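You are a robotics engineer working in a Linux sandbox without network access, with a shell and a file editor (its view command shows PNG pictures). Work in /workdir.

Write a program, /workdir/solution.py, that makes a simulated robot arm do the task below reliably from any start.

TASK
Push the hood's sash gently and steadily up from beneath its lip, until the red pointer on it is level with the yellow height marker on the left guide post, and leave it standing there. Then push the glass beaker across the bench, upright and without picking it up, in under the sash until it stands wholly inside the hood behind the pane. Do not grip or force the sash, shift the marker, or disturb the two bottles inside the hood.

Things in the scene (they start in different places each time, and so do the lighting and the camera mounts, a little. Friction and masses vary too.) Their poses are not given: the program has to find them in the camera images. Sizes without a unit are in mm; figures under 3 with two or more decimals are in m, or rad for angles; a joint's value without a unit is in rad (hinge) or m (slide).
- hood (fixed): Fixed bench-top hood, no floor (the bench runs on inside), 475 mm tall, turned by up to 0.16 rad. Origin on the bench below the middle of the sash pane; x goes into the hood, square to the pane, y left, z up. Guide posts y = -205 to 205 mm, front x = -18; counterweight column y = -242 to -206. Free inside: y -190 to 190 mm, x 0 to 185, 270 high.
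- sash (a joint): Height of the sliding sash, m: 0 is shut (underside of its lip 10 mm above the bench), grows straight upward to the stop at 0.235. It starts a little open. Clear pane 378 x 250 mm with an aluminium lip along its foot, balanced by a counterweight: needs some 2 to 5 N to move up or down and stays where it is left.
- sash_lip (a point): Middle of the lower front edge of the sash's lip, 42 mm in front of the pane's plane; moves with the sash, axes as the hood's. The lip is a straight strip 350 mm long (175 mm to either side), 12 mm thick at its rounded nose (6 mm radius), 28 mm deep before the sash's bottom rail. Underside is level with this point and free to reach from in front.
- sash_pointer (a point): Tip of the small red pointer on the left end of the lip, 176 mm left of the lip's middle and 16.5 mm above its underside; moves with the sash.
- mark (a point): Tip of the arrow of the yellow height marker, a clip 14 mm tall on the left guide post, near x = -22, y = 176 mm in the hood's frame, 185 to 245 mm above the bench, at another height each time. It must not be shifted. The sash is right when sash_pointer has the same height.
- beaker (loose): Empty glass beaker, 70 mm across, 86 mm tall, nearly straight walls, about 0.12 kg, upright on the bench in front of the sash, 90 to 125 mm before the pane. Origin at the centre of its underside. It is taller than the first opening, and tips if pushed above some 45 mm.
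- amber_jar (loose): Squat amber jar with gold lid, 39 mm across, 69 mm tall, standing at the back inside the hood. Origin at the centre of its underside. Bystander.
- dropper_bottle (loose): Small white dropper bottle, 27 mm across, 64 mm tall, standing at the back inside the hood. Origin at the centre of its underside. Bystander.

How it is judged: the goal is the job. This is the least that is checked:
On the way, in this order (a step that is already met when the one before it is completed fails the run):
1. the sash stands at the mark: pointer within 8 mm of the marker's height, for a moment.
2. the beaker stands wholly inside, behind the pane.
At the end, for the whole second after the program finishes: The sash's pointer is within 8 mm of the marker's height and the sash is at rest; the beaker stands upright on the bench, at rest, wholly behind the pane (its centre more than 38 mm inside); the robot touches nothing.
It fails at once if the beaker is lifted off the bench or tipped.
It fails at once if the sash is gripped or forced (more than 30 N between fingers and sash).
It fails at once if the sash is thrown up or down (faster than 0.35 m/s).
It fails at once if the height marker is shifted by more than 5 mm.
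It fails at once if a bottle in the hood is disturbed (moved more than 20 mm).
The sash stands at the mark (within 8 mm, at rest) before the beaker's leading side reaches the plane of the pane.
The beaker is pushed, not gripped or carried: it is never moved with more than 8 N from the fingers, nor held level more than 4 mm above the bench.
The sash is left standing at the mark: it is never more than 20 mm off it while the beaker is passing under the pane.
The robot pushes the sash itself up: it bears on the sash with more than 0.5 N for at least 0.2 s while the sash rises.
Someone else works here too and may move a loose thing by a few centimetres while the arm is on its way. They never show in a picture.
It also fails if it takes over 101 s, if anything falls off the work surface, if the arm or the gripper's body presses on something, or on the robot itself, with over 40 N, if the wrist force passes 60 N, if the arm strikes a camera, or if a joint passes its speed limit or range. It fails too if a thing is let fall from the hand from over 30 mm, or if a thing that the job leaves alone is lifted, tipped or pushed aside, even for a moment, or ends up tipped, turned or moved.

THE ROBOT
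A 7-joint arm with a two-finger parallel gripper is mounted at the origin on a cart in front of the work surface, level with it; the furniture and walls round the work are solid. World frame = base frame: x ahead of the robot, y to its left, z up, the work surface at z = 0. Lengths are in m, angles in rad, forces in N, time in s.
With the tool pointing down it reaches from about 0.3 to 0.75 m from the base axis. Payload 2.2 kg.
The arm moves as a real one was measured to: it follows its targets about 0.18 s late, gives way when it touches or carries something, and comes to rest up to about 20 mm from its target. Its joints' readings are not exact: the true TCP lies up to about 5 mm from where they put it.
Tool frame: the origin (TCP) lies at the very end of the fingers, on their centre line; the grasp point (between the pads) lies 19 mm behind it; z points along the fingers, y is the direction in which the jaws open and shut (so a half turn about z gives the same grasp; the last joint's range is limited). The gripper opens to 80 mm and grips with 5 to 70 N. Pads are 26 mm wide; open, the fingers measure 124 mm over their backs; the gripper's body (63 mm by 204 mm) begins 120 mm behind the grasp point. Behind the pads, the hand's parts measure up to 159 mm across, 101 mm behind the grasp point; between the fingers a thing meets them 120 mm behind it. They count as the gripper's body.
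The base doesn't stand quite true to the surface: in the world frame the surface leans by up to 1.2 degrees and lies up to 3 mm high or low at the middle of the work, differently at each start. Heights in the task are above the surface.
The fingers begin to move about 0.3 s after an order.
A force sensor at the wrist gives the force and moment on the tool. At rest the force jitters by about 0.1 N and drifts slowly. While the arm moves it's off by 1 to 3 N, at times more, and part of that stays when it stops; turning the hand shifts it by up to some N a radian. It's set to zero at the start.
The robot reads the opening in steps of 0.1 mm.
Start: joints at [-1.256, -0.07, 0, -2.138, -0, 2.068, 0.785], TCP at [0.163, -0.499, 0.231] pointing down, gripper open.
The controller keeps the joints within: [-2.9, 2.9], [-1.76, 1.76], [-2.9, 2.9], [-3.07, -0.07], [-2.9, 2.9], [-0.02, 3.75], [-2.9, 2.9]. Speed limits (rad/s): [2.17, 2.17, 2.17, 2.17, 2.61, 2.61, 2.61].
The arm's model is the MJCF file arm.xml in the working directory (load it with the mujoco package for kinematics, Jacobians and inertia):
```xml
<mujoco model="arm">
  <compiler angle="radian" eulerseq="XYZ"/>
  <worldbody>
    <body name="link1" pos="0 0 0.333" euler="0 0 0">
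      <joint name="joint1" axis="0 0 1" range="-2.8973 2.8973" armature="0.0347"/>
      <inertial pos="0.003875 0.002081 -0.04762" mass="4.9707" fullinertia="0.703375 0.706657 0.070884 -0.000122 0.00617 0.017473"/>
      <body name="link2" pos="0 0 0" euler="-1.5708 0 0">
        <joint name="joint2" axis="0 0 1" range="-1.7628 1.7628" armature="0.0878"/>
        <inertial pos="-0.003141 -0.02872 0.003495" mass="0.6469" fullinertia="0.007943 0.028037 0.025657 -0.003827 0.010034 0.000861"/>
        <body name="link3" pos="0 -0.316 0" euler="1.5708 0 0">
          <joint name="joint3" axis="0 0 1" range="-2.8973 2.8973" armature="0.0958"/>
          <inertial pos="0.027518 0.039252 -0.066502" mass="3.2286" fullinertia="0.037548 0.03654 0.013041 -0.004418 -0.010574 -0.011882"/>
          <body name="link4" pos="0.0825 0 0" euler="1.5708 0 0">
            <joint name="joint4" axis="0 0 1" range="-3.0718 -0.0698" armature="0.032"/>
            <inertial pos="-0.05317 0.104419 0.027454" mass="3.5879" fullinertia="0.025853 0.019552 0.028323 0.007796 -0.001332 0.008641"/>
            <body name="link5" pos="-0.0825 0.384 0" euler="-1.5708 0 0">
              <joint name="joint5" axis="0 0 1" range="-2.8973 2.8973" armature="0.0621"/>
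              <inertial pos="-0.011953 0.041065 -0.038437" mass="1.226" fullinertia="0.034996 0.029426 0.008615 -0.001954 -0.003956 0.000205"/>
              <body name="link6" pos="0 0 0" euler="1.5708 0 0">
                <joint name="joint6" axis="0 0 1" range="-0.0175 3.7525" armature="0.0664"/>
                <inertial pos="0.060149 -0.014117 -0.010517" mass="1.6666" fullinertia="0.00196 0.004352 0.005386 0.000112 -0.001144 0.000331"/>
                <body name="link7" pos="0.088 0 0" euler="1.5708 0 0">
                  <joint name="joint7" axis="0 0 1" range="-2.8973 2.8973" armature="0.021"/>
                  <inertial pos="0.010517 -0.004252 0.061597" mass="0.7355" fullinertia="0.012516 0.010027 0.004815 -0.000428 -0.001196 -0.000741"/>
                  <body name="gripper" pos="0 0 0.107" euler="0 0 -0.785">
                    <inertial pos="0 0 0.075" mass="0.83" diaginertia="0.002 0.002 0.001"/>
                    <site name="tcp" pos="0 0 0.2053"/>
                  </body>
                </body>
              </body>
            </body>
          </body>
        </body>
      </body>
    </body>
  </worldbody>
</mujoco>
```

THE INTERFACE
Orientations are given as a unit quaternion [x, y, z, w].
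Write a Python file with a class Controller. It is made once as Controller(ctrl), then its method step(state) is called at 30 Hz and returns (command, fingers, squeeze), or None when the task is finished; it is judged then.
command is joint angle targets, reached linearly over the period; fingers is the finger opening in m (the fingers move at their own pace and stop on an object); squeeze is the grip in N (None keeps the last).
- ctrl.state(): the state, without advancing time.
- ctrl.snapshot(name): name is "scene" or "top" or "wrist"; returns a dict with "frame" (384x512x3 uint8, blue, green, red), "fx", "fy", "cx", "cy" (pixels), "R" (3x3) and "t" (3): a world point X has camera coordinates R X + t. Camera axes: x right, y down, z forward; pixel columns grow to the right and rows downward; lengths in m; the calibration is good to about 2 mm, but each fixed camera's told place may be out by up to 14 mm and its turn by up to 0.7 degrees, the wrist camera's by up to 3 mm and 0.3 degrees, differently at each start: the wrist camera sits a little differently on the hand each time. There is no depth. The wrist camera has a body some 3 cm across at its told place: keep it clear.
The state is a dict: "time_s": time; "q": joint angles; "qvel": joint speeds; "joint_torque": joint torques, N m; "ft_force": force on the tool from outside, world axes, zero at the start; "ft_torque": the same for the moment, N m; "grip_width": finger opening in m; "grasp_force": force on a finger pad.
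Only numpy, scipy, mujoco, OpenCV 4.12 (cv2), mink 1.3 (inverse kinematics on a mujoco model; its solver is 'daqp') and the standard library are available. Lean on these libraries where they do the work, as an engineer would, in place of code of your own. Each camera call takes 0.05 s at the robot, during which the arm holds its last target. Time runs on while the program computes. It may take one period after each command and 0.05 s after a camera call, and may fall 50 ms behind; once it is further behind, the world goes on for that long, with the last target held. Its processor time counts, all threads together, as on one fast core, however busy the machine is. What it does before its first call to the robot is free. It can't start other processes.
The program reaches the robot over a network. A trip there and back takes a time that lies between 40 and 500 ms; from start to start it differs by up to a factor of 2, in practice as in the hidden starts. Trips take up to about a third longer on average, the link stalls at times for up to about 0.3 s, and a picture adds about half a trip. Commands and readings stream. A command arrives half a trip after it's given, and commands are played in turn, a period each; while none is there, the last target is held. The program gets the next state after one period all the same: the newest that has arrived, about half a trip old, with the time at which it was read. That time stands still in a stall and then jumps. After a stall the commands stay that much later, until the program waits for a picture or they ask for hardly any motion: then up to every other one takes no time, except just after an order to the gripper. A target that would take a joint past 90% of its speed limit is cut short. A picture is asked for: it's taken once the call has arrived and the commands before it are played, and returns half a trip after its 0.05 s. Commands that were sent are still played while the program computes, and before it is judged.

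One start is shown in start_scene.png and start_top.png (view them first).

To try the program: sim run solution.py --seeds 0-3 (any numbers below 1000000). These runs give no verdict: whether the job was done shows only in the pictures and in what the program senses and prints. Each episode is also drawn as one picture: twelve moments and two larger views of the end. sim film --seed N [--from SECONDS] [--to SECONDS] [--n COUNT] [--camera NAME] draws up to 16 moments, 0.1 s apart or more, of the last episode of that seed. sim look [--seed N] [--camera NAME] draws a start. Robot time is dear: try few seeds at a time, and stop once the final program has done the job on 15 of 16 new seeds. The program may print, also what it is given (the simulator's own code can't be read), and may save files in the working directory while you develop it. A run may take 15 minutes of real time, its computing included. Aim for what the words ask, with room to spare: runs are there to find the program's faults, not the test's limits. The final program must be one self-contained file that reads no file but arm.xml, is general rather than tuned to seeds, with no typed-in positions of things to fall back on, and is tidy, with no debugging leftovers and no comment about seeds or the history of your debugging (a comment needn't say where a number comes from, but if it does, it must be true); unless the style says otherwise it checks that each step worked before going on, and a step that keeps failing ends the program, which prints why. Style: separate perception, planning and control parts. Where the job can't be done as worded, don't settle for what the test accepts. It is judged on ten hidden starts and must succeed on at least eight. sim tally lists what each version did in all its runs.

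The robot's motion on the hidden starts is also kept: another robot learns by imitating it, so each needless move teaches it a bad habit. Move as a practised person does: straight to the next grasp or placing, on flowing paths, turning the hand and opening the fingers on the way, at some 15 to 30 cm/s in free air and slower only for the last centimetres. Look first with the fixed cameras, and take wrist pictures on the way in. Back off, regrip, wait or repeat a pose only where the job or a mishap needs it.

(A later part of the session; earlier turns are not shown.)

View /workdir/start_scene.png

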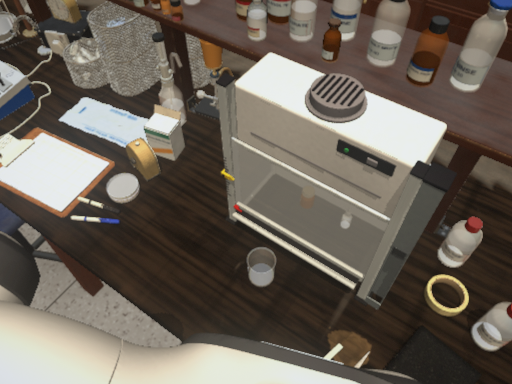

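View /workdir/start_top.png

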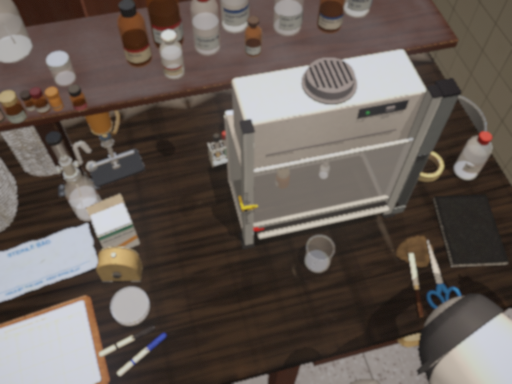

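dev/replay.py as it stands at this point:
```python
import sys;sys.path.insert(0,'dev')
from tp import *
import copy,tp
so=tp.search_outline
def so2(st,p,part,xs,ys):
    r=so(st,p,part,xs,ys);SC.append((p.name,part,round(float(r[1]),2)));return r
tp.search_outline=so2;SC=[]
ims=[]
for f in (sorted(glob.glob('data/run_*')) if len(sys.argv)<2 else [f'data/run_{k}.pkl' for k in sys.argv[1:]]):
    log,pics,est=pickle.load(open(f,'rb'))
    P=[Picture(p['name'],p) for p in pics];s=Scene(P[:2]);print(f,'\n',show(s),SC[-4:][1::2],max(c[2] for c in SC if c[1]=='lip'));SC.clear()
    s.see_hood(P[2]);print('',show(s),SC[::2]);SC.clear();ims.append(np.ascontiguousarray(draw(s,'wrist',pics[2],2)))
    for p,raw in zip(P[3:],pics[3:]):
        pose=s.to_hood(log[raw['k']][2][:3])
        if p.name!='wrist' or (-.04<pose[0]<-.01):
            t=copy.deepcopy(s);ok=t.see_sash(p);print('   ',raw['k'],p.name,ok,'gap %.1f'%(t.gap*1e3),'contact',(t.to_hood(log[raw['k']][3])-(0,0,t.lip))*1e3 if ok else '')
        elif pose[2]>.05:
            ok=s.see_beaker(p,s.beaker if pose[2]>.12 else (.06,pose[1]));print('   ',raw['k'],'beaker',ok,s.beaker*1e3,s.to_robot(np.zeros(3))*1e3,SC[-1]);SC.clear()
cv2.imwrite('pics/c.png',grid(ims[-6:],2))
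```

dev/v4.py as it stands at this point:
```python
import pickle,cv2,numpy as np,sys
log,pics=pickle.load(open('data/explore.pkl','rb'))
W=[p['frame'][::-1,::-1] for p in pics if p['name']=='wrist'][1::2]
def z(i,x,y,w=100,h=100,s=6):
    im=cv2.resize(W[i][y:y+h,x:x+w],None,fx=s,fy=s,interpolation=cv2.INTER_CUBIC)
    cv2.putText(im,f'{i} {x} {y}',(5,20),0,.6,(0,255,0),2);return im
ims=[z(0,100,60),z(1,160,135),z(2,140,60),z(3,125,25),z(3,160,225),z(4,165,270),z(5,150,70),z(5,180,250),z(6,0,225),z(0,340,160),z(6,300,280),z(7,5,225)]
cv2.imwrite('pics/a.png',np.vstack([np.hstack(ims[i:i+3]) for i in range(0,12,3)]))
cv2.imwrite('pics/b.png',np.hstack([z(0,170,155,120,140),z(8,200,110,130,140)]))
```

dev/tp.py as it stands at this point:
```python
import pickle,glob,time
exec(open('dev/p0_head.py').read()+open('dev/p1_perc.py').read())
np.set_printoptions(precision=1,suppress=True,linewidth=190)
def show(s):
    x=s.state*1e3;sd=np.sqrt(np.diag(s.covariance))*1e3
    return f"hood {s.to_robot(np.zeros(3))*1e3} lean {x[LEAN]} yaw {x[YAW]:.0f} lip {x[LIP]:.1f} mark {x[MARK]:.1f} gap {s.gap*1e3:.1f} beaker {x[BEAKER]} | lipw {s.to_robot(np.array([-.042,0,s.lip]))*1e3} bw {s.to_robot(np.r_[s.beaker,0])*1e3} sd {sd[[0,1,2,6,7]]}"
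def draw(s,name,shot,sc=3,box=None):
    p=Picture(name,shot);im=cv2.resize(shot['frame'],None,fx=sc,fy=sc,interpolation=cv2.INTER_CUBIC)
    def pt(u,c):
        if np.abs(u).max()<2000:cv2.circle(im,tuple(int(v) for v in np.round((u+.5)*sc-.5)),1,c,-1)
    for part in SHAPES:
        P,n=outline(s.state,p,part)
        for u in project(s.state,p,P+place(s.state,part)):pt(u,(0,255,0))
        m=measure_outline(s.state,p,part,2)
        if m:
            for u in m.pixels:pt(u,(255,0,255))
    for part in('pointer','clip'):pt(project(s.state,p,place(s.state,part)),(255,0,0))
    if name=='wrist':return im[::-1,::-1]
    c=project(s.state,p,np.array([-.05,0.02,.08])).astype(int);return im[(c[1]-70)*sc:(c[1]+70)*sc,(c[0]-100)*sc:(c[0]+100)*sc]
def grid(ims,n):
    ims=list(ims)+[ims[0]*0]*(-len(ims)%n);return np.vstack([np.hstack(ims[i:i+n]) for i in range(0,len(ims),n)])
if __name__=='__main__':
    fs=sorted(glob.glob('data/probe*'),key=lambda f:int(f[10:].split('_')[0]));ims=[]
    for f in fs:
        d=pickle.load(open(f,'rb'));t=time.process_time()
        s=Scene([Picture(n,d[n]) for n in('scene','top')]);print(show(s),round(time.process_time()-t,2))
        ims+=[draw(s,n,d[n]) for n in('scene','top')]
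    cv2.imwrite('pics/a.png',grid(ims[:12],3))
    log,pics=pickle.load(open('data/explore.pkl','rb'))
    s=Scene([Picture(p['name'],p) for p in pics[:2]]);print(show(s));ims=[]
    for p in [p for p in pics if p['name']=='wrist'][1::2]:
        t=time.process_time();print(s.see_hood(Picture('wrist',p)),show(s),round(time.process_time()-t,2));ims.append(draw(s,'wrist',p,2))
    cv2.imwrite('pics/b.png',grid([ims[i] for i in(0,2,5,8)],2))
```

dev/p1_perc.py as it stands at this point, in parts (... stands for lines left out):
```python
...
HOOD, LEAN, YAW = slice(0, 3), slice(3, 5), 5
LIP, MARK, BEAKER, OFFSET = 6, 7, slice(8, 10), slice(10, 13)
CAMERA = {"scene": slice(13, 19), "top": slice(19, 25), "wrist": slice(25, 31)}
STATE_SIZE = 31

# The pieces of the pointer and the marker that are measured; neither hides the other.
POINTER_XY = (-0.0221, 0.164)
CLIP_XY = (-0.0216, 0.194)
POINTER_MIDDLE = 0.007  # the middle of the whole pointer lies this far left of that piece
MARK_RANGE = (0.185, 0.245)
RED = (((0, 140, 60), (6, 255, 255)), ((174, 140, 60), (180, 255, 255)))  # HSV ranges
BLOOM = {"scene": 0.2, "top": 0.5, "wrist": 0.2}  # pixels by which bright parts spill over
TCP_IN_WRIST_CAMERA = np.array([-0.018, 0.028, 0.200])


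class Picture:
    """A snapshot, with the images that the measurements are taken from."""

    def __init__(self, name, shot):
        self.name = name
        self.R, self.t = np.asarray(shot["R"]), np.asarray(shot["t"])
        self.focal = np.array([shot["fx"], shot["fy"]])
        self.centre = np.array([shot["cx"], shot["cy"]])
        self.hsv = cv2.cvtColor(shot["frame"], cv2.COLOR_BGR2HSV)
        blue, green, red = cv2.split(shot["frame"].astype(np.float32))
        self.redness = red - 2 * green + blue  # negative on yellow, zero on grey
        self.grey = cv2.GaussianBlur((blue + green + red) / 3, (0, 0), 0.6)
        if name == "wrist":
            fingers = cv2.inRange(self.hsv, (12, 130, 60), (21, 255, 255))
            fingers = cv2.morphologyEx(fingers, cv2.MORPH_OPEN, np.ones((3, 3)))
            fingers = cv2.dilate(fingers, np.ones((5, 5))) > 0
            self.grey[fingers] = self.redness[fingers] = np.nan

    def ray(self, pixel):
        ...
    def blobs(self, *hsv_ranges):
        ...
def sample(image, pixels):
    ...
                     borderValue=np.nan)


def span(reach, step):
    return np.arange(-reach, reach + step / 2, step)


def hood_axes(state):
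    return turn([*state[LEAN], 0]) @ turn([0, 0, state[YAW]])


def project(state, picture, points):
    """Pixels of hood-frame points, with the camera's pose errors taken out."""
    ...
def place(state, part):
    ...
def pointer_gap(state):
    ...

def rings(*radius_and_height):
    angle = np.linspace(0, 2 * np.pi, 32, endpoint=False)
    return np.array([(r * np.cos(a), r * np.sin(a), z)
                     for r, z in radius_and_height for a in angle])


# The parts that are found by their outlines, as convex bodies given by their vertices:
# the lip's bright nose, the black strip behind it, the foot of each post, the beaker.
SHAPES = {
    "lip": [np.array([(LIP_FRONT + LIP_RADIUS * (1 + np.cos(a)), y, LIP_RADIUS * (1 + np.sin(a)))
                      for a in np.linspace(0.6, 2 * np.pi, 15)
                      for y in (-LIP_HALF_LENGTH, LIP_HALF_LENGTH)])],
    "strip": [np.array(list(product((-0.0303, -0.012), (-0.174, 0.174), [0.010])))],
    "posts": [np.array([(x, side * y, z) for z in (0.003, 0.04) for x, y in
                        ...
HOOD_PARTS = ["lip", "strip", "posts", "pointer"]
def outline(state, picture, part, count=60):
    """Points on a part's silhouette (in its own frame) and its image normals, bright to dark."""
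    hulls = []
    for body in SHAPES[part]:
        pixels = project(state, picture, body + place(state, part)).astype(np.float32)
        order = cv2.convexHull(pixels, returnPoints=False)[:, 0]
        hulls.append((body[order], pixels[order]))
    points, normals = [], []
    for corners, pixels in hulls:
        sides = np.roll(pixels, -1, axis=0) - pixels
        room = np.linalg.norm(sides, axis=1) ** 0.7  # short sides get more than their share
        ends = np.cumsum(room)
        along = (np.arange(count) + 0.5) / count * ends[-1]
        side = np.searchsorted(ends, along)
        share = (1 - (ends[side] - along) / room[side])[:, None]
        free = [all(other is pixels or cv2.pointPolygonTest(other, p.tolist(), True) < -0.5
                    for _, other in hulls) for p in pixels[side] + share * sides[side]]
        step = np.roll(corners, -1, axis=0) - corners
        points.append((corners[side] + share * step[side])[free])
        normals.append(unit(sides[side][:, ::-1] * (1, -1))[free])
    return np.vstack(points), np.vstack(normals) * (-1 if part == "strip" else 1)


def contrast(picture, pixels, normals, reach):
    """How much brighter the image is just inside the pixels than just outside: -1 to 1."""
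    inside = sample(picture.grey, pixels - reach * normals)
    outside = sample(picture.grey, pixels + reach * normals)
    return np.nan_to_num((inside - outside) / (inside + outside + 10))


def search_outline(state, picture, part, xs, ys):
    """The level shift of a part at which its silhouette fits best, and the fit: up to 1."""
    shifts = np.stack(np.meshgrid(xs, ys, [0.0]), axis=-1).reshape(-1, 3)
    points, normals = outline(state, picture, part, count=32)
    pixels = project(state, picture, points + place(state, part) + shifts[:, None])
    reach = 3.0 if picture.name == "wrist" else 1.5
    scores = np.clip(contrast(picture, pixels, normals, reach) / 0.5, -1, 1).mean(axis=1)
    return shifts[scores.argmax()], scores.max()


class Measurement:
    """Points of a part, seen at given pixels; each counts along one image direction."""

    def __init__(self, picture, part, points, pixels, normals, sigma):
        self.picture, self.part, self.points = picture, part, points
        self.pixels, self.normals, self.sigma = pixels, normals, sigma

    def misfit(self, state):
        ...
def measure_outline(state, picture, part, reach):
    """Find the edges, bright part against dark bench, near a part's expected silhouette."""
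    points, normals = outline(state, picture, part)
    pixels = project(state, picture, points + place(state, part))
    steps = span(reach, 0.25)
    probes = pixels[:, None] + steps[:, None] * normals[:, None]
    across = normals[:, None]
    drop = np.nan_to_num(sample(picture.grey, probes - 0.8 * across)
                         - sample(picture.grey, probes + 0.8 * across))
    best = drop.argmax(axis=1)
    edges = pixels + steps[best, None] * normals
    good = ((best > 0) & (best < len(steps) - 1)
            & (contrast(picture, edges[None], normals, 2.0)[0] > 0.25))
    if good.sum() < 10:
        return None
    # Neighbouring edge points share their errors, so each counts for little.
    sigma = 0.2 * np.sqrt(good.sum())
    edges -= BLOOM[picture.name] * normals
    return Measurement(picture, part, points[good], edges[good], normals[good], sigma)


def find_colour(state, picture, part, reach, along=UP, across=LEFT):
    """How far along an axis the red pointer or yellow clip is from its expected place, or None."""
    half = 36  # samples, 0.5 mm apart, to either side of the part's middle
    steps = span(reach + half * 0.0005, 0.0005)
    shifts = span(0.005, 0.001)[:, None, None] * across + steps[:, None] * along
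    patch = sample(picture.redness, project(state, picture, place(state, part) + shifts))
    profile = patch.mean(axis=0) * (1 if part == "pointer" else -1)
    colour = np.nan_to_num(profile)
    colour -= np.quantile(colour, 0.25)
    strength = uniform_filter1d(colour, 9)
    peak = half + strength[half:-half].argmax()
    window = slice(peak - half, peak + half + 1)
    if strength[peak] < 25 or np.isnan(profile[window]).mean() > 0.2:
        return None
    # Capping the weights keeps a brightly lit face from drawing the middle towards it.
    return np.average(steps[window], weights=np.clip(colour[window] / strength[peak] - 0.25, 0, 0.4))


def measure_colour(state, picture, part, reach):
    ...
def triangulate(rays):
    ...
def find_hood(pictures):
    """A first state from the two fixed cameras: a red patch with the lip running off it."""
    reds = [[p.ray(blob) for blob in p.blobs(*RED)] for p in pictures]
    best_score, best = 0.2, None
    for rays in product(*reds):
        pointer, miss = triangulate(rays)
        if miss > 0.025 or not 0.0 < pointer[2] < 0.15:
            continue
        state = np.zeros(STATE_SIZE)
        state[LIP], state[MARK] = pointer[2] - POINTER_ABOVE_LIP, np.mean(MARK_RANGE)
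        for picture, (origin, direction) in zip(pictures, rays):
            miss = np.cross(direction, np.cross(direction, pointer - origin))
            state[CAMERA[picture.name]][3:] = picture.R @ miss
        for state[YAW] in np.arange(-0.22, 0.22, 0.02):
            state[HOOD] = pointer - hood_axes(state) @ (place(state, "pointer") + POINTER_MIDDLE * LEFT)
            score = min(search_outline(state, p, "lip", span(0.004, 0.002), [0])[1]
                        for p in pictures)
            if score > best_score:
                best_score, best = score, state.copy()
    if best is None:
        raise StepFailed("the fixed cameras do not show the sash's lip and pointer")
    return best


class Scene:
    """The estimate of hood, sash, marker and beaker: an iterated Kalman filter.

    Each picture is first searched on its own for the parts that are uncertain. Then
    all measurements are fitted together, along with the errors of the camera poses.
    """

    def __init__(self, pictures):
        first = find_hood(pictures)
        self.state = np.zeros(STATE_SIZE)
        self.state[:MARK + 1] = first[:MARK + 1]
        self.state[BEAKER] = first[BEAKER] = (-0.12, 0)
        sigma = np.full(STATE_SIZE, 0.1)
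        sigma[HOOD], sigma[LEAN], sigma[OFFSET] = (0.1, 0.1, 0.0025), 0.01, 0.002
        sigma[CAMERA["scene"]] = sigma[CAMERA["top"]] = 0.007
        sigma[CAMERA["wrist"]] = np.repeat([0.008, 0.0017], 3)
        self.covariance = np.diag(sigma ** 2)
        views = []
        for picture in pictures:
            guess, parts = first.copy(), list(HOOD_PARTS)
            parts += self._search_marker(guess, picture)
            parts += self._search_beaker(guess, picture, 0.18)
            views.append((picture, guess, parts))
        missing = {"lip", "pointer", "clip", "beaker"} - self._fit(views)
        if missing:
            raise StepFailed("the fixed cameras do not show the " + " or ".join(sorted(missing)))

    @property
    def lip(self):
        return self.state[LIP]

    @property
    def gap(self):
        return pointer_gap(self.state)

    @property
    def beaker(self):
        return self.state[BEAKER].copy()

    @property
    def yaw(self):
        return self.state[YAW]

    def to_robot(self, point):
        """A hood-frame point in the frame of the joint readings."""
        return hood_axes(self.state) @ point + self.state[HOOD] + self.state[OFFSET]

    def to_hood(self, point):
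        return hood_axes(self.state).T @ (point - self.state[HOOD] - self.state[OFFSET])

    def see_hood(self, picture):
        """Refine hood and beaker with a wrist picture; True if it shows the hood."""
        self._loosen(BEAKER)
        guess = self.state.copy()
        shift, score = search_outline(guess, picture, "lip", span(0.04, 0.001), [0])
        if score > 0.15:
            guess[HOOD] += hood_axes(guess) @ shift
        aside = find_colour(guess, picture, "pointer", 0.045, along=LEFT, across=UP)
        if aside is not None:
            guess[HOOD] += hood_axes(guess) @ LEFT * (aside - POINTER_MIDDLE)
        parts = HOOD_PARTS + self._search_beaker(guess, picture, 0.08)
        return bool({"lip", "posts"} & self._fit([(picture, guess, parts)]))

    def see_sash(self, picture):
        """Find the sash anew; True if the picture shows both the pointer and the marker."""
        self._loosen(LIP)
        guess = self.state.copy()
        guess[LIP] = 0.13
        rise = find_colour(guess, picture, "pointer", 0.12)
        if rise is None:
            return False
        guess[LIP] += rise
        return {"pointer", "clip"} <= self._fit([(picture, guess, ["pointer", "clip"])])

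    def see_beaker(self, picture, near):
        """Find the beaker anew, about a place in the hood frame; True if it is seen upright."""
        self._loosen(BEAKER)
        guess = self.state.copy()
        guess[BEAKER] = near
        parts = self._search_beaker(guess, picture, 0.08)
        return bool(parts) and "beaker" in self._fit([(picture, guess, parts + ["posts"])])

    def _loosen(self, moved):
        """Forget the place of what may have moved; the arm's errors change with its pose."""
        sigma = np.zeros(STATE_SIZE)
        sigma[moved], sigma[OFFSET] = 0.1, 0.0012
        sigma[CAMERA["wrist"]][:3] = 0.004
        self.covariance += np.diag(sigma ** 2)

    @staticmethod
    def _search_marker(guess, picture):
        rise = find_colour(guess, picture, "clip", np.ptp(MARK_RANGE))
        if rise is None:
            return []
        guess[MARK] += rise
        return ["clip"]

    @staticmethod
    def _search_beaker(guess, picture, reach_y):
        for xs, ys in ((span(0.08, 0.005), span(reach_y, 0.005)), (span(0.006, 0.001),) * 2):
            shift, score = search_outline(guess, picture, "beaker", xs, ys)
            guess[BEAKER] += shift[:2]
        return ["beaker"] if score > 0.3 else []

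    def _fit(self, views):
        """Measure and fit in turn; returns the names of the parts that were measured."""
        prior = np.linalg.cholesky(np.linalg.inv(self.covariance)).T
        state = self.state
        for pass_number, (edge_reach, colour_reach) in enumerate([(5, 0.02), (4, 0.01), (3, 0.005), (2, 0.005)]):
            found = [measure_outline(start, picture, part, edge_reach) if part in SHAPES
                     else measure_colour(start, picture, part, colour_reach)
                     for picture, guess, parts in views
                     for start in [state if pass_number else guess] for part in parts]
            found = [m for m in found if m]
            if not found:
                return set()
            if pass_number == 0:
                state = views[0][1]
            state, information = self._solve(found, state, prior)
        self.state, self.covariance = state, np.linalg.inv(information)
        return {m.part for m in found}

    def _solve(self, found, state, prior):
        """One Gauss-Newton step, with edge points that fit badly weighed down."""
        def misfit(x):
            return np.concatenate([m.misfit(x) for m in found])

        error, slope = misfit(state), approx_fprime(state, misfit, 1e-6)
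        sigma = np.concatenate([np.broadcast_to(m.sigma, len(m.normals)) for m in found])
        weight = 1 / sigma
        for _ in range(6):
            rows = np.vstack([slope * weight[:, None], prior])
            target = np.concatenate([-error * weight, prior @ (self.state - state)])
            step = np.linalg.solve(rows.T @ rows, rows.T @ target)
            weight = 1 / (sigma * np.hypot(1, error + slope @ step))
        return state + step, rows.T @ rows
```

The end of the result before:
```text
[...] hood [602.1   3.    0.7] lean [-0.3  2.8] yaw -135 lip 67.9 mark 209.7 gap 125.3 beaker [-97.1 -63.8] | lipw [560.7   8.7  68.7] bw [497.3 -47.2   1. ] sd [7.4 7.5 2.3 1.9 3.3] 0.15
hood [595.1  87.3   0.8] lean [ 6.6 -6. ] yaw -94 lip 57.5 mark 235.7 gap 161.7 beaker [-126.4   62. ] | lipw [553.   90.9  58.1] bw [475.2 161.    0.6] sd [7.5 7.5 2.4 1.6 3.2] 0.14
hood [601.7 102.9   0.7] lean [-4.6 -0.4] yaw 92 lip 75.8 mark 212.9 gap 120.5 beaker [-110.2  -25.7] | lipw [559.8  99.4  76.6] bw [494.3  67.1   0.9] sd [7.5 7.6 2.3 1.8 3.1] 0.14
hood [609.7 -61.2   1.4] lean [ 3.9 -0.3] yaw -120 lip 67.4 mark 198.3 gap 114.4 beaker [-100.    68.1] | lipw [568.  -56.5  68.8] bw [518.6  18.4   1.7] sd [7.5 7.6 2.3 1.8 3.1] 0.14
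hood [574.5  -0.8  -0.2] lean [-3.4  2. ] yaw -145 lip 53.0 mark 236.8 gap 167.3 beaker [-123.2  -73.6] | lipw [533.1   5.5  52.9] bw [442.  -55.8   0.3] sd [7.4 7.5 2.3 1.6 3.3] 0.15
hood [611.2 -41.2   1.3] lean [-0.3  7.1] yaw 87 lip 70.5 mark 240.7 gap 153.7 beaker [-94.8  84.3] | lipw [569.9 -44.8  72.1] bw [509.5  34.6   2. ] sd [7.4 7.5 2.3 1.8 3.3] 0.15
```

```bash
cd /workdir; cat > dev/dbg.py <<'E'
import sys;sys.path.insert(0,'dev')
from tp import *
log,pics,est=pickle.load(open('data/run_90921.pkl','rb'));P=Picture('wrist',pics[6])
m=np.isnan(P.grey)[::-1,::-1];im=pics[6]['frame'][::-1,::-1].copy();im[m]=(255,0,0)
print(P.hsv[::-1,::-1][35:50:3,55:75:3].reshape(-1,3).mean(0),P.hsv[::-1,::-1][60:150:3,270:330:3].reshape(-1,3).mean(0))
for f in sorted(glob.glob('data/run_*')):
    l,pp,e=pickle.load(open(f,'rb'))
    for p in pp:
        if p['name']=='wrist':h=cv2.cvtColor(p['frame'],cv2.COLOR_BGR2HSV)[300:380,100:150].reshape(-1,3);
    print(np.percentile(h,[2,50,98],axis=0).ravel())
log,pics,est=pickle.load(open('data/run_81007.pkl','rb'));P=[Picture(p['name'],p) for p in pics];s=Scene(P[:2])
a=draw(s,'wrist',pics[2],2)
g=s.state.copy();sh,sc=search_outline(g,P[2],'lip',span(.04,.001),[0]);g[HOOD]+=hood_axes(g)@sh;ad=find_colour(g,P[2],'pointer',.045,LEFT,UP);print(sh,ad)
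g[HOOD]+=hood_axes(g)@LEFT*(ad-.007);t=Scene.__new__(Scene);t.state=g;b=draw(t,'wrist',pics[2],2);s.see_hood(P[2]);c=draw(s,'wrist',pics[2],2)
cv2.imwrite('pics/a.png',grid([cv2.resize(im,None,fx=2,fy=2),a,b,c],2))
E
python dev/dbg.py
```

View /workdir/pics/a.png

```text
[ 22.7 155.7 231.5] [ 16.4 155.2 150.7]
[ 17.  12. 167.  17. 149. 173.  22. 152. 238.]
[ 16.  20. 161.  17. 155. 172.  25. 157. 233.]
[ 16.  23. 141.  17. 146. 145.  20. 151. 196.]
[ 16.  36. 151.  17. 154. 215.  17. 156. 234.]
[ 15.  41. 143.  16. 152. 219.  21. 159. 252.]
[-0.  0.  0.] 0.020187321443242045
```

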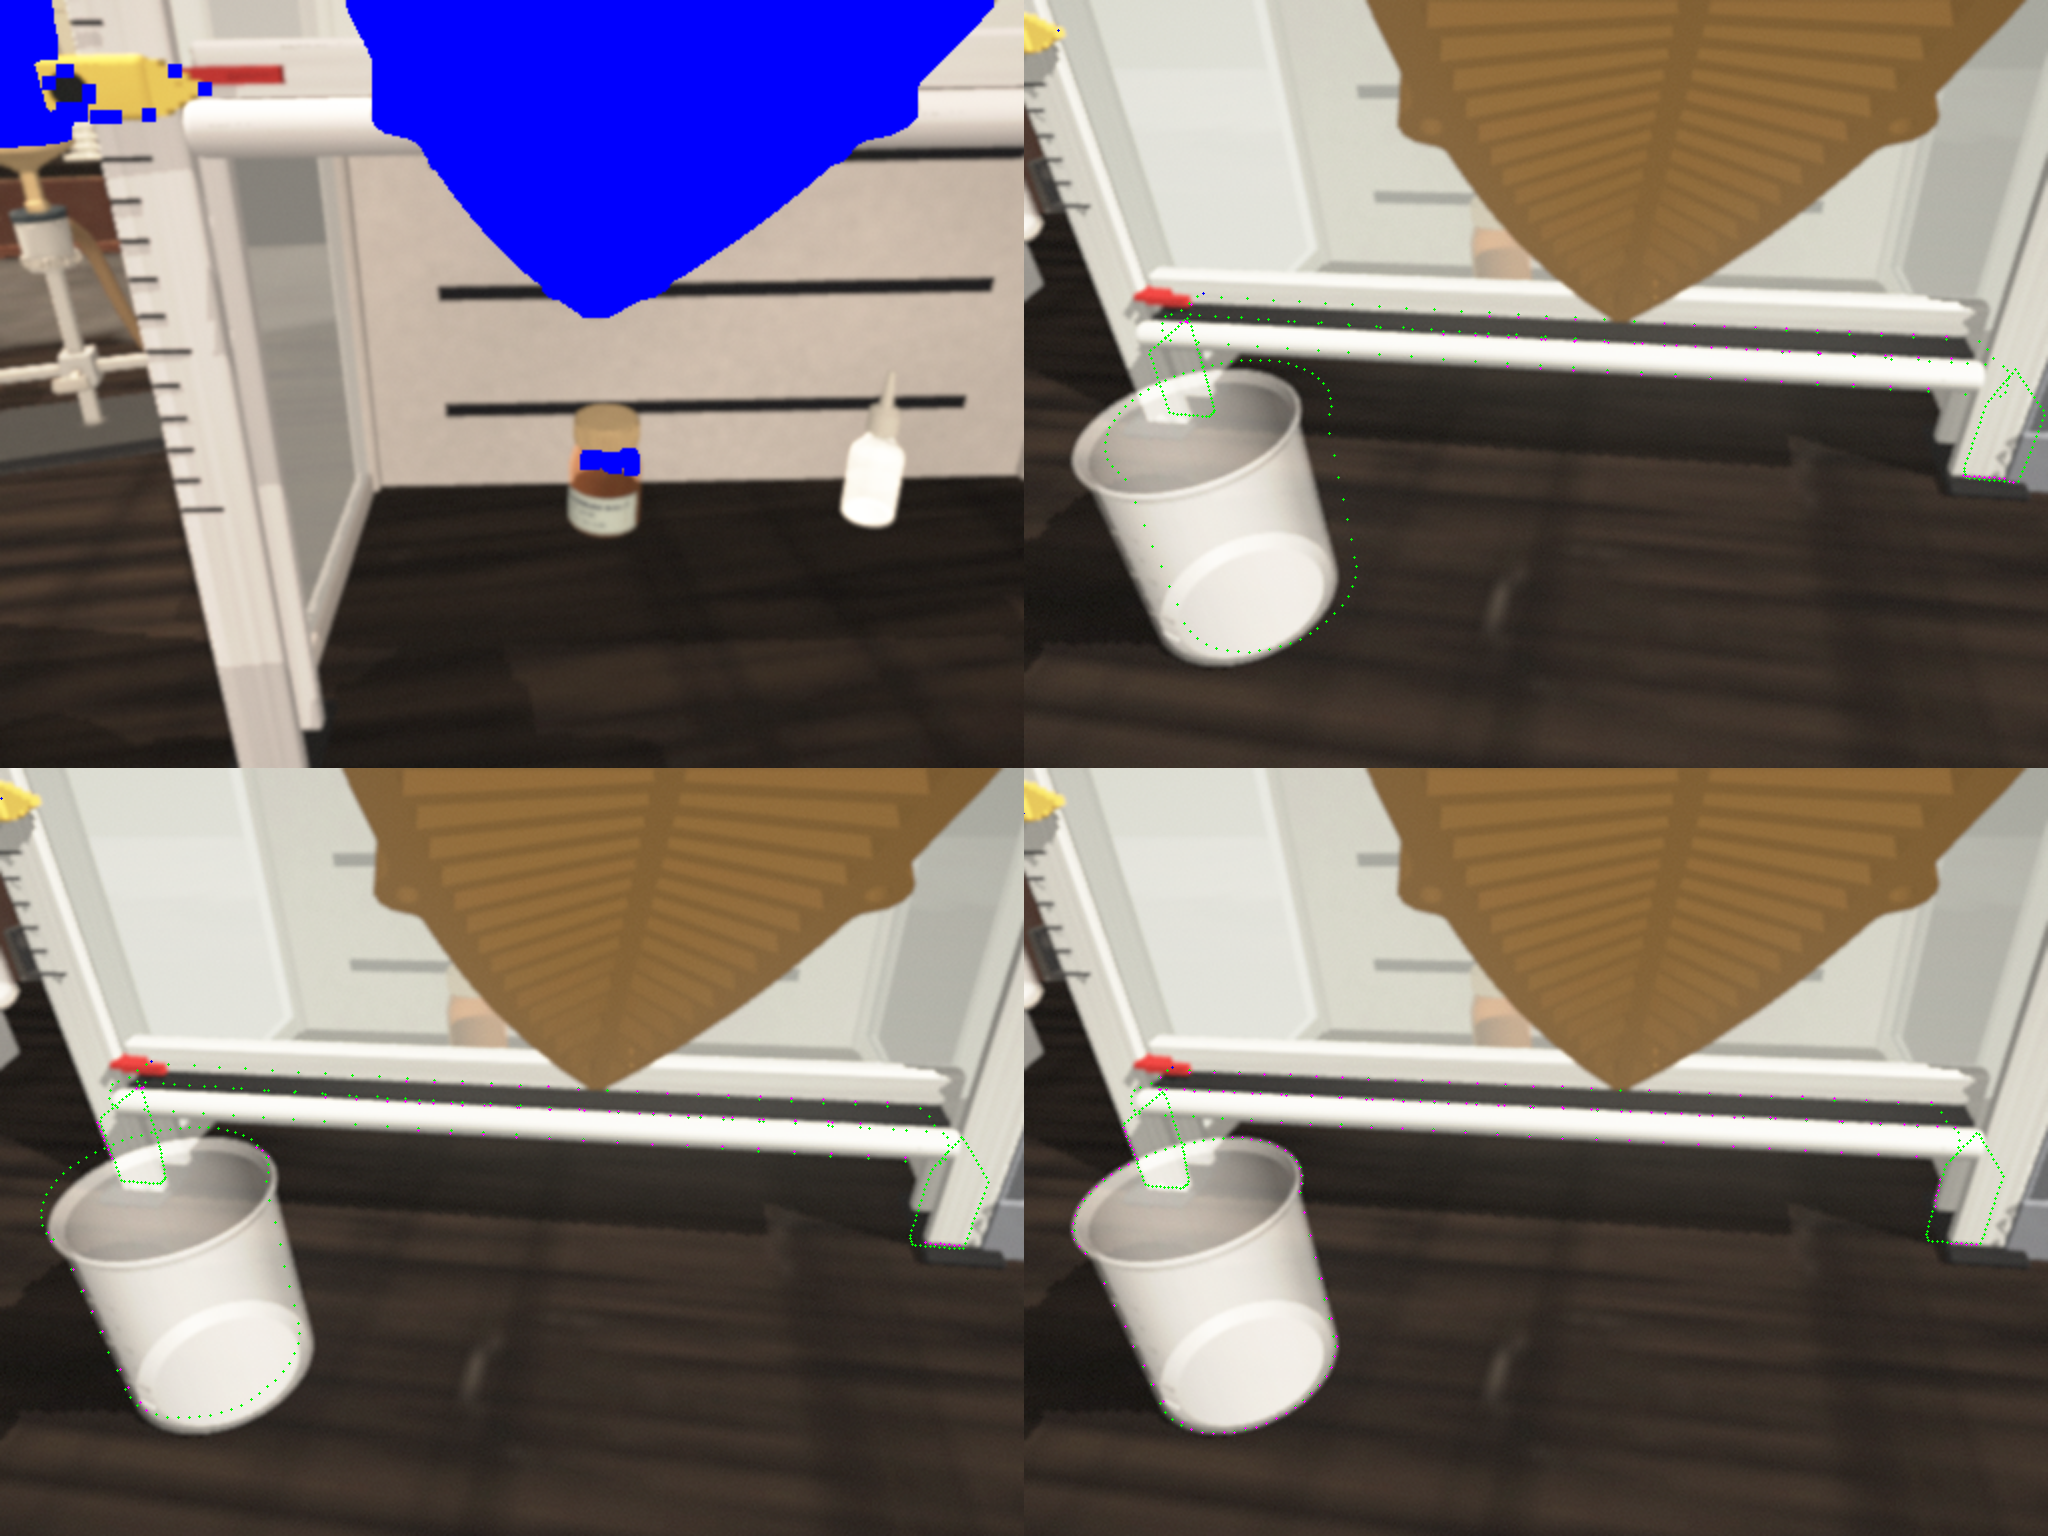

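```bash
cd /workdir; python - <<'E'
s=open('dev/p1_perc.py').read()
s=s.replace("(21, 255, 255))","(20, 255, 255))").replace('''            fingers = cv2.dilate(fingers, np.ones((5, 5))) > 0
            self.grey[fingers] = self.redness[fingers] = np.nan''','''            self.grey[cv2.dilate(fingers, np.ones((5, 5))) > 0] = np.nan''').replace("cv2.inRange(self.hsv, (12, 130, 60), (20, 255, 255))","cv2.inRange(self.hsv, *FINGER_COLOUR)")
s=s.replace('''RED = (((0, 140, 60), (6, 255, 255)), ((174, 140, 60), (180, 255, 255)))  # HSV ranges
''','''RED = (((0, 120, 50), (6, 255, 255)), ((174, 120, 50), (180, 255, 255)))  # HSV ranges
FINGER_COLOUR = ((12, 130, 60), (20, 255, 255))
''')
s=s.replace("TCP_IN_WRIST_CAMERA = ","# Seen from above, the pointer's stepped shape makes it look this much higher than it is.\nPOINTER_BIAS = {\"scene\": 0.0015, \"top\": -0.002, \"wrist\": 0.0}\nTCP_IN_WRIST_CAMERA = ",1)
s=s.replace('''        return None
    pixel, beside = project(state, picture, place(state, part) + [''','''        return None
    if part == "pointer":
        rise -= POINTER_BIAS[picture.name]
    pixel, beside = project(state, picture, place(state, part) + [''')
s=s.replace('''    return np.vstack(points), np.vstack(normals) * (-1 if part == "strip" else 1)''','''    points, normals = np.vstack(points), np.vstack(normals)
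    real = points[:, 2] < (POST_FOOT - 1e-4 if part == "posts" else np.inf)
    return points[real], normals[real] * (-1 if part == "strip" else 1)''')
s=s.replace("for z in (0.003, 0.04)","for z in (0.003, POST_FOOT)").replace("# The parts that are found by","POST_FOOT = 0.04  # the posts are modelled up to this height\n\n# The parts that are found by")
a=s.index('def search_outline');b=s.index('class Measurement')
s=s[:a]+'''def search_outline(state, picture, parts, shifts):
    """The shift at which the parts' silhouettes fit the picture best, and the fit: up to 1."""
    reach = 2.5 if picture.name == "wrist" else 1.5
    scores = np.zeros(len(shifts))
    for part in parts:
        points, normals = outline(state, picture, part, count=32)
        pixels = project(state, picture, points + place(state, part) + shifts[:, None])
        scores += np.clip(contrast(picture, pixels, normals, reach) / 0.5, -1, 1).mean(axis=1)
    return shifts[scores.argmax()], scores.max() / len(parts)


'''+s[b:]
s=s.replace('''def hood_axes''','''def level_grid(reach_x, reach_y, step):
    return np.stack(np.meshgrid(span(reach_x, step), span(reach_y, step), [0]), axis=-1).reshape(-1, 3)


def hood_axes''',1)
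s=s.replace('''search_outline(state, p, "lip", span(0.004, 0.002), [0])''','''search_outline(state, p, ["lip"], level_grid(0.004, 0, 0.002))''')
s=s.replace('''        for xs, ys in ((span(0.08, 0.005), span(reach_y, 0.005)), (span(0.006, 0.001),) * 2):
            shift, score = search_outline(guess, picture, "beaker", xs, ys)
''','''        for shifts in (level_grid(0.08, reach_y, 0.004), level_grid(0.006, 0.006, 0.001)):
            shift, score = search_outline(guess, picture, ["beaker"], shifts)
''')
a=s.index('        shift, score = search_outline(guess, picture, "lip"');b=s.index('    def see_sash')
s=s[:a]+'''        self._search_hood(guess, picture)
        parts = HOOD_PARTS + self._search_beaker(guess, picture, 0.08)
        return bool({"lip", "posts"} & self._fit([(picture, guess, parts)]))

'''+s[b:]
s=s.replace('''    @staticmethod
    def _search_marker''','''    def _search_hood(self, guess, picture):
        """Lay the lip on its line and the pointer on its spot, then try the distance."""
        shift, score = search_outline(guess, picture, ["lip", "strip"], level_grid(0.04, 0, 0.001))
        if score < 0.15:
            return
        guess[HOOD] += hood_axes(guess) @ shift
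        edges = measure_outline(guess, picture, "lip", 6)
        if edges:
            guess[:] = self._solve([edges], guess)[0]
        aside = find_colour(guess, picture, "pointer", 0.045, along=LEFT, across=UP)
        if aside is None:
            return
        guess[HOOD] += hood_axes(guess) @ LEFT * (aside - POINTER_MIDDLE)
        camera = hood_axes(guess).T @ (picture.ray(picture.centre)[0] - guess[HOOD])
        shifts = np.outer(span(0.025, 0.001), unit(place(guess, "pointer") - camera))
        shift, _ = search_outline(guess, picture, ["lip", "strip", "posts"], shifts)
        guess[HOOD] += hood_axes(guess) @ shift

    @staticmethod
    def _search_marker''')
s=s.replace('''        prior = np.linalg.cholesky(np.linalg.inv(self.covariance)).T
        state = self.state
''','''        state = self.state
''').replace("self._solve(found, state, prior)","self._solve(found, state)").replace("def _solve(self, found, state, prior):","def _solve(self, found, state):")
s=s.replace('''        weight = 1 / sigma
''','''        weight = 1 / sigma
        prior = np.linalg.cholesky(np.linalg.inv(self.covariance)).T
''').replace("[(5, 0.02), (4, 0.01), (3, 0.005), (2, 0.005)]","[(4, 0.015), (3, 0.01), (3, 0.005), (2, 0.005)]")
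open('dev/p1_perc.py','w').write(s)
r=open('dev/replay.py').read()
r=r.replace("def so2(st,p,part,xs,ys):\n    r=so(st,p,part,xs,ys);SC.append((p.name,part,","def so2(st,p,part,xs):\n    r=so(st,p,part,xs);SC.append((p.name,part[-1],").replace("SC[::2])","[c[1:] for c in SC])")
open('dev/replay.py','w').write(r)
E
python dev/replay.py
```

View /workdir/pics/c.png

```text
data/run_58760.pkl 
 hood [611.4  27.8   2.9] lean [2.  6.5] yaw -130 lip 68.3 mark 247.6 gap 162.8 beaker [-110.7  -76.9] | lipw [570.2  33.1  71.5] bw [491.7 -34.2   3.6] sd [7.6 7.6 2.3 1.8 3.6] [('scene', 'beaker', 0.85), ('top', 'beaker', 0.61)] 0.94
 hood [610.2  28.2   4.2] lean [-3.4 11.6] yaw -128 lip 66.6 mark 245.2 gap 162.1 beaker [-110.8  -78. ] | lipw [569.4  33.8  71.3] bw [490.5 -35.    5.8] sd [2.9 3.1 1.9 0.4 2.1] [('strip', 0.47), ('posts', 0.68), ('beaker', 0.71), ('beaker', 0.79)]
    244 wrist True gap 4.5 contact [-24.8  61.8 -24.3]
    244 top True gap 4.0 contact [-24.4  61.9 -26.2]
    244 scene True gap 2.9 contact [-24.4  61.9 -27.2]
    264 wrist True gap -2.1 contact [-25.1  62.2 -24.2]
    264 top True gap -2.3 contact [-24.7  62.3 -25.9]
    264 scene True gap -3.3 contact [-24.7  62.3 -26.7]
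    306 beaker True [-111.2  -76.8] [607.7  25.9   3.8] ('wrist', 'beaker', 0.91)
    467 beaker True [ 62.5 -74.5] [607.3  26.3   3.8] ('wrist', 'beaker', 0.46)
    467 beaker True [ 62.7 -74.7] [607.1  26.7   3.9] ('wrist', 'beaker', 0.45)
    467 top True gap -2.2 contact [ -55.5  -73.6 -126.9]
    467 scene True gap -3.4 contact [ -55.5  -73.6 -128.1]
data/run_73715.pkl 
 hood [583.3 -65.4   0.5] lean [-2.9 -1.6] yaw 46 lip 64.5 mark 249.5 gap 168.5 beaker [-95.4  67.3] | lipw [541.2 -67.2  64.9] bw [484.9  -2.6   0.1] sd [7.4 7.6 2.3 1.8 3.6] [('scene', 'beaker', 0.84), ('top', 'beaker', 0.71)] 0.82
 hood [593.2 -64.    1. ] lean [-5.6  8. ] yaw 50 lip 61.2 mark 243.4 gap 165.7 beaker [-96.   65.9] | lipw [551.7 -65.8  62.5] bw [494.   -3.    1.4] sd [3.  3.1 1.9 0.5 2.3] [('strip', 0.63), ('posts', 0.64), ('beaker', 0.54), ('beaker', 0.57)]
    223 wrist False gap 165.7 contact 
    223 top True gap 24.9 contact [-37.2 -77.4 -17.5]
    223 scene False gap 165.7 contact 
    258 wrist False gap 165.7 contact 
    258 top True gap -5.6 contact [-33.  -78.5 -21.8]
    258 scene False gap 165.7 contact 
    300 beaker True [-95.1  67.4] [594.5 -64.9  -0. ] ('wrist', 'beaker', 0.93)
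    454 beaker True [52.7 65. ] [594.7 -63.9   1. ] ('wrist', 'beaker', 0.42)
    454 beaker True [52.9 64.8] [595.1 -63.7   0.9] ('wrist', 'beaker', 0.43)
    454 top True gap -5.6 contact [ -68.2   69.5 -131.9]
    454 scene True gap -3.6 contact [ -68.2   69.5 -129.7]
data/run_81007.pkl 
 hood [596.  -16.7   0.5] lean [-4.2  0.4] yaw 15 lip 59.1 mark 185.5 gap 109.8 beaker [-123.9   98. ] | lipw [554.  -17.   59.7] bw [470.6  79.5   0.2] sd [7.6 7.6 2.3 1.7 2.8] [('scene', 'beaker', 0.98), ('top', 'beaker', 0.66)] 0.93
 hood [590.5  -8.3   1.6] lean [-7.8 -4.4] yaw 16 lip 60.0 mark 187.4 gap 110.9 beaker [-123.4   96.4] | lipw [548.3  -8.5  61.4] bw [465.6  86.1   0.3] sd [2.9 3.1 1.9 0.4 1.6] [('strip', 0.72), ('posts', 0.71), ('beaker', 0.8), ('beaker', 0.92)]
    196 wrist False gap 110.9 contact 
    196 top True gap 8.1 contact [-29.2 -41.4 -23.3]
    196 scene False gap 110.9 contact 
    220 wrist False gap 110.9 contact 
    220 top True gap -4.5 contact [-29.4 -41.5 -23.5]
    220 scene False gap 110.9 contact 
    266 beaker True [-122.8   97. ] [591.2  -6.7   2.1] ('wrist', 'beaker', 0.89)
    435 beaker True [ 59.3 100.9] [591.3  -6.2   3.4] ('wrist', 'beaker', 0.49)
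    435 beaker True [ 58.6 101.1] [590.9  -6.1   3.9] ('wrist', 'beaker', 0.47)
    435 top True gap -4.5 contact [-58.8 100.4 -75.8]
    435 scene True gap -2.8 contact [-58.8 100.4 -74. ]
data/run_81319.pkl 
 hood [587.3 -37.1   1.2] lean [ 5.4 -3.5] yaw -138 lip 69.2 mark 231.7 gap 146.0 beaker [-117.8  -89.3] | lipw [545.4 -31.7  70.2] bw [ 458.3 -109.4    0.3] sd [7.4 7.5 2.3 1.7 3.3] [('scene', 'beaker', 0.9), ('top', 'beaker', 0.75)] 0.92
 hood [594.2 -40.8  -0.5] lean [ 6.4 -0.7] yaw -136 lip 66.2 mark 227.7 gap 145.0 beaker [-118.2  -90.2] | lipw [552.5 -35.5  65.7] bw [ 464.8 -114.    -1.1] sd [3.  3.2 1.9 0.5 2. ] [('strip', 0.78), ('posts', 0.65), ('beaker', 0.73), ('beaker', 0.82)]
    216 wrist True gap 5.9 contact [-32.7  54.4 -21.9]
    216 top True gap 6.1 contact [-33.4  54.2 -19. ]
    216 scene True gap 6.7 contact [-33.5  54.2 -18. ]
    236 wrist True gap -0.6 contact [-32.6  54.2 -22.3]
    236 top True gap -0.9 contact [-33.3  54.  -19.9]
    236 scene True gap 0.1 contact [-33.3  54.  -18.6]
    293 beaker True [-119.2  -88.4] [592.1 -43.1  -1. ] ('wrist', 'beaker', 0.86)
    475 beaker True [ 60.3 -88.1] [592.8 -41.3   0. ] ('wrist', 'beaker', 0.44)
    475 beaker True [ 60.1 -88.1] [592.4 -41.2   0.3] ('wrist', 'beaker', 0.42)
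    475 top True gap -0.8 contact [ -56.6  -88.3 -114.8]
    475 scene True gap 0.1 contact [ -56.6  -88.3 -113.6]
data/run_90921.pkl 
 hood [599.9  26.4   1.3] lean [-3.4  1.3] yaw -131 lip 66.6 mark 232.0 gap 148.9 beaker [-119.   -55.9] | lipw [558.4  32.1  67.9] bw [474.7 -13.5   1.6] sd [7.4 7.6 2.3 1.6 3.2] [('scene', 'beaker', 0.88), ('top', 'beaker', 0.77)] 0.79
 hood [605.   34.1   6. ] lean [-5.7 -3.2] yaw -126 lip 66.7 mark 232.8 gap 149.6 beaker [-119.1  -55. ] | lipw [563.1  39.8  72.5] bw [479.9  -5.4   5.8] sd [2.9 3.1 1.9 0.4 1.8] [('strip', 0.62), ('posts', 0.75), ('beaker', 0.88), ('beaker', 1.0)]
    240 wrist False gap 4.9 contact 
    240 top True gap 8.1 contact [-18.7  84.5 -28.1]
    240 scene True gap 6.9 contact [-18.7  84.5 -29.2]
    268 wrist True gap -2.1 contact [-18.1  84.8 -31.1]
    268 top True gap -2.2 contact [-18.8  84.6 -27.9]
    268 scene True gap -3.4 contact [-18.8  84.6 -29. ]
    311 beaker True [-119.8  -54.8] [604.1  32.7   5.4] ('wrist', 'beaker', 0.95)
    479 beaker True [ 66.2 -52.1] [604.1  33.6   5.2] ('wrist', 'beaker', 0.53)
    479 beaker True [ 66.  -52.3] [603.8  33.8   5.4] ('wrist', 'beaker', 0.5)
    479 top True gap -2.2 contact [ -45.1  -53.5 -119.5]
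    479 scene True gap -3.2 contact [ -45.1  -53.5 -120.5]
```

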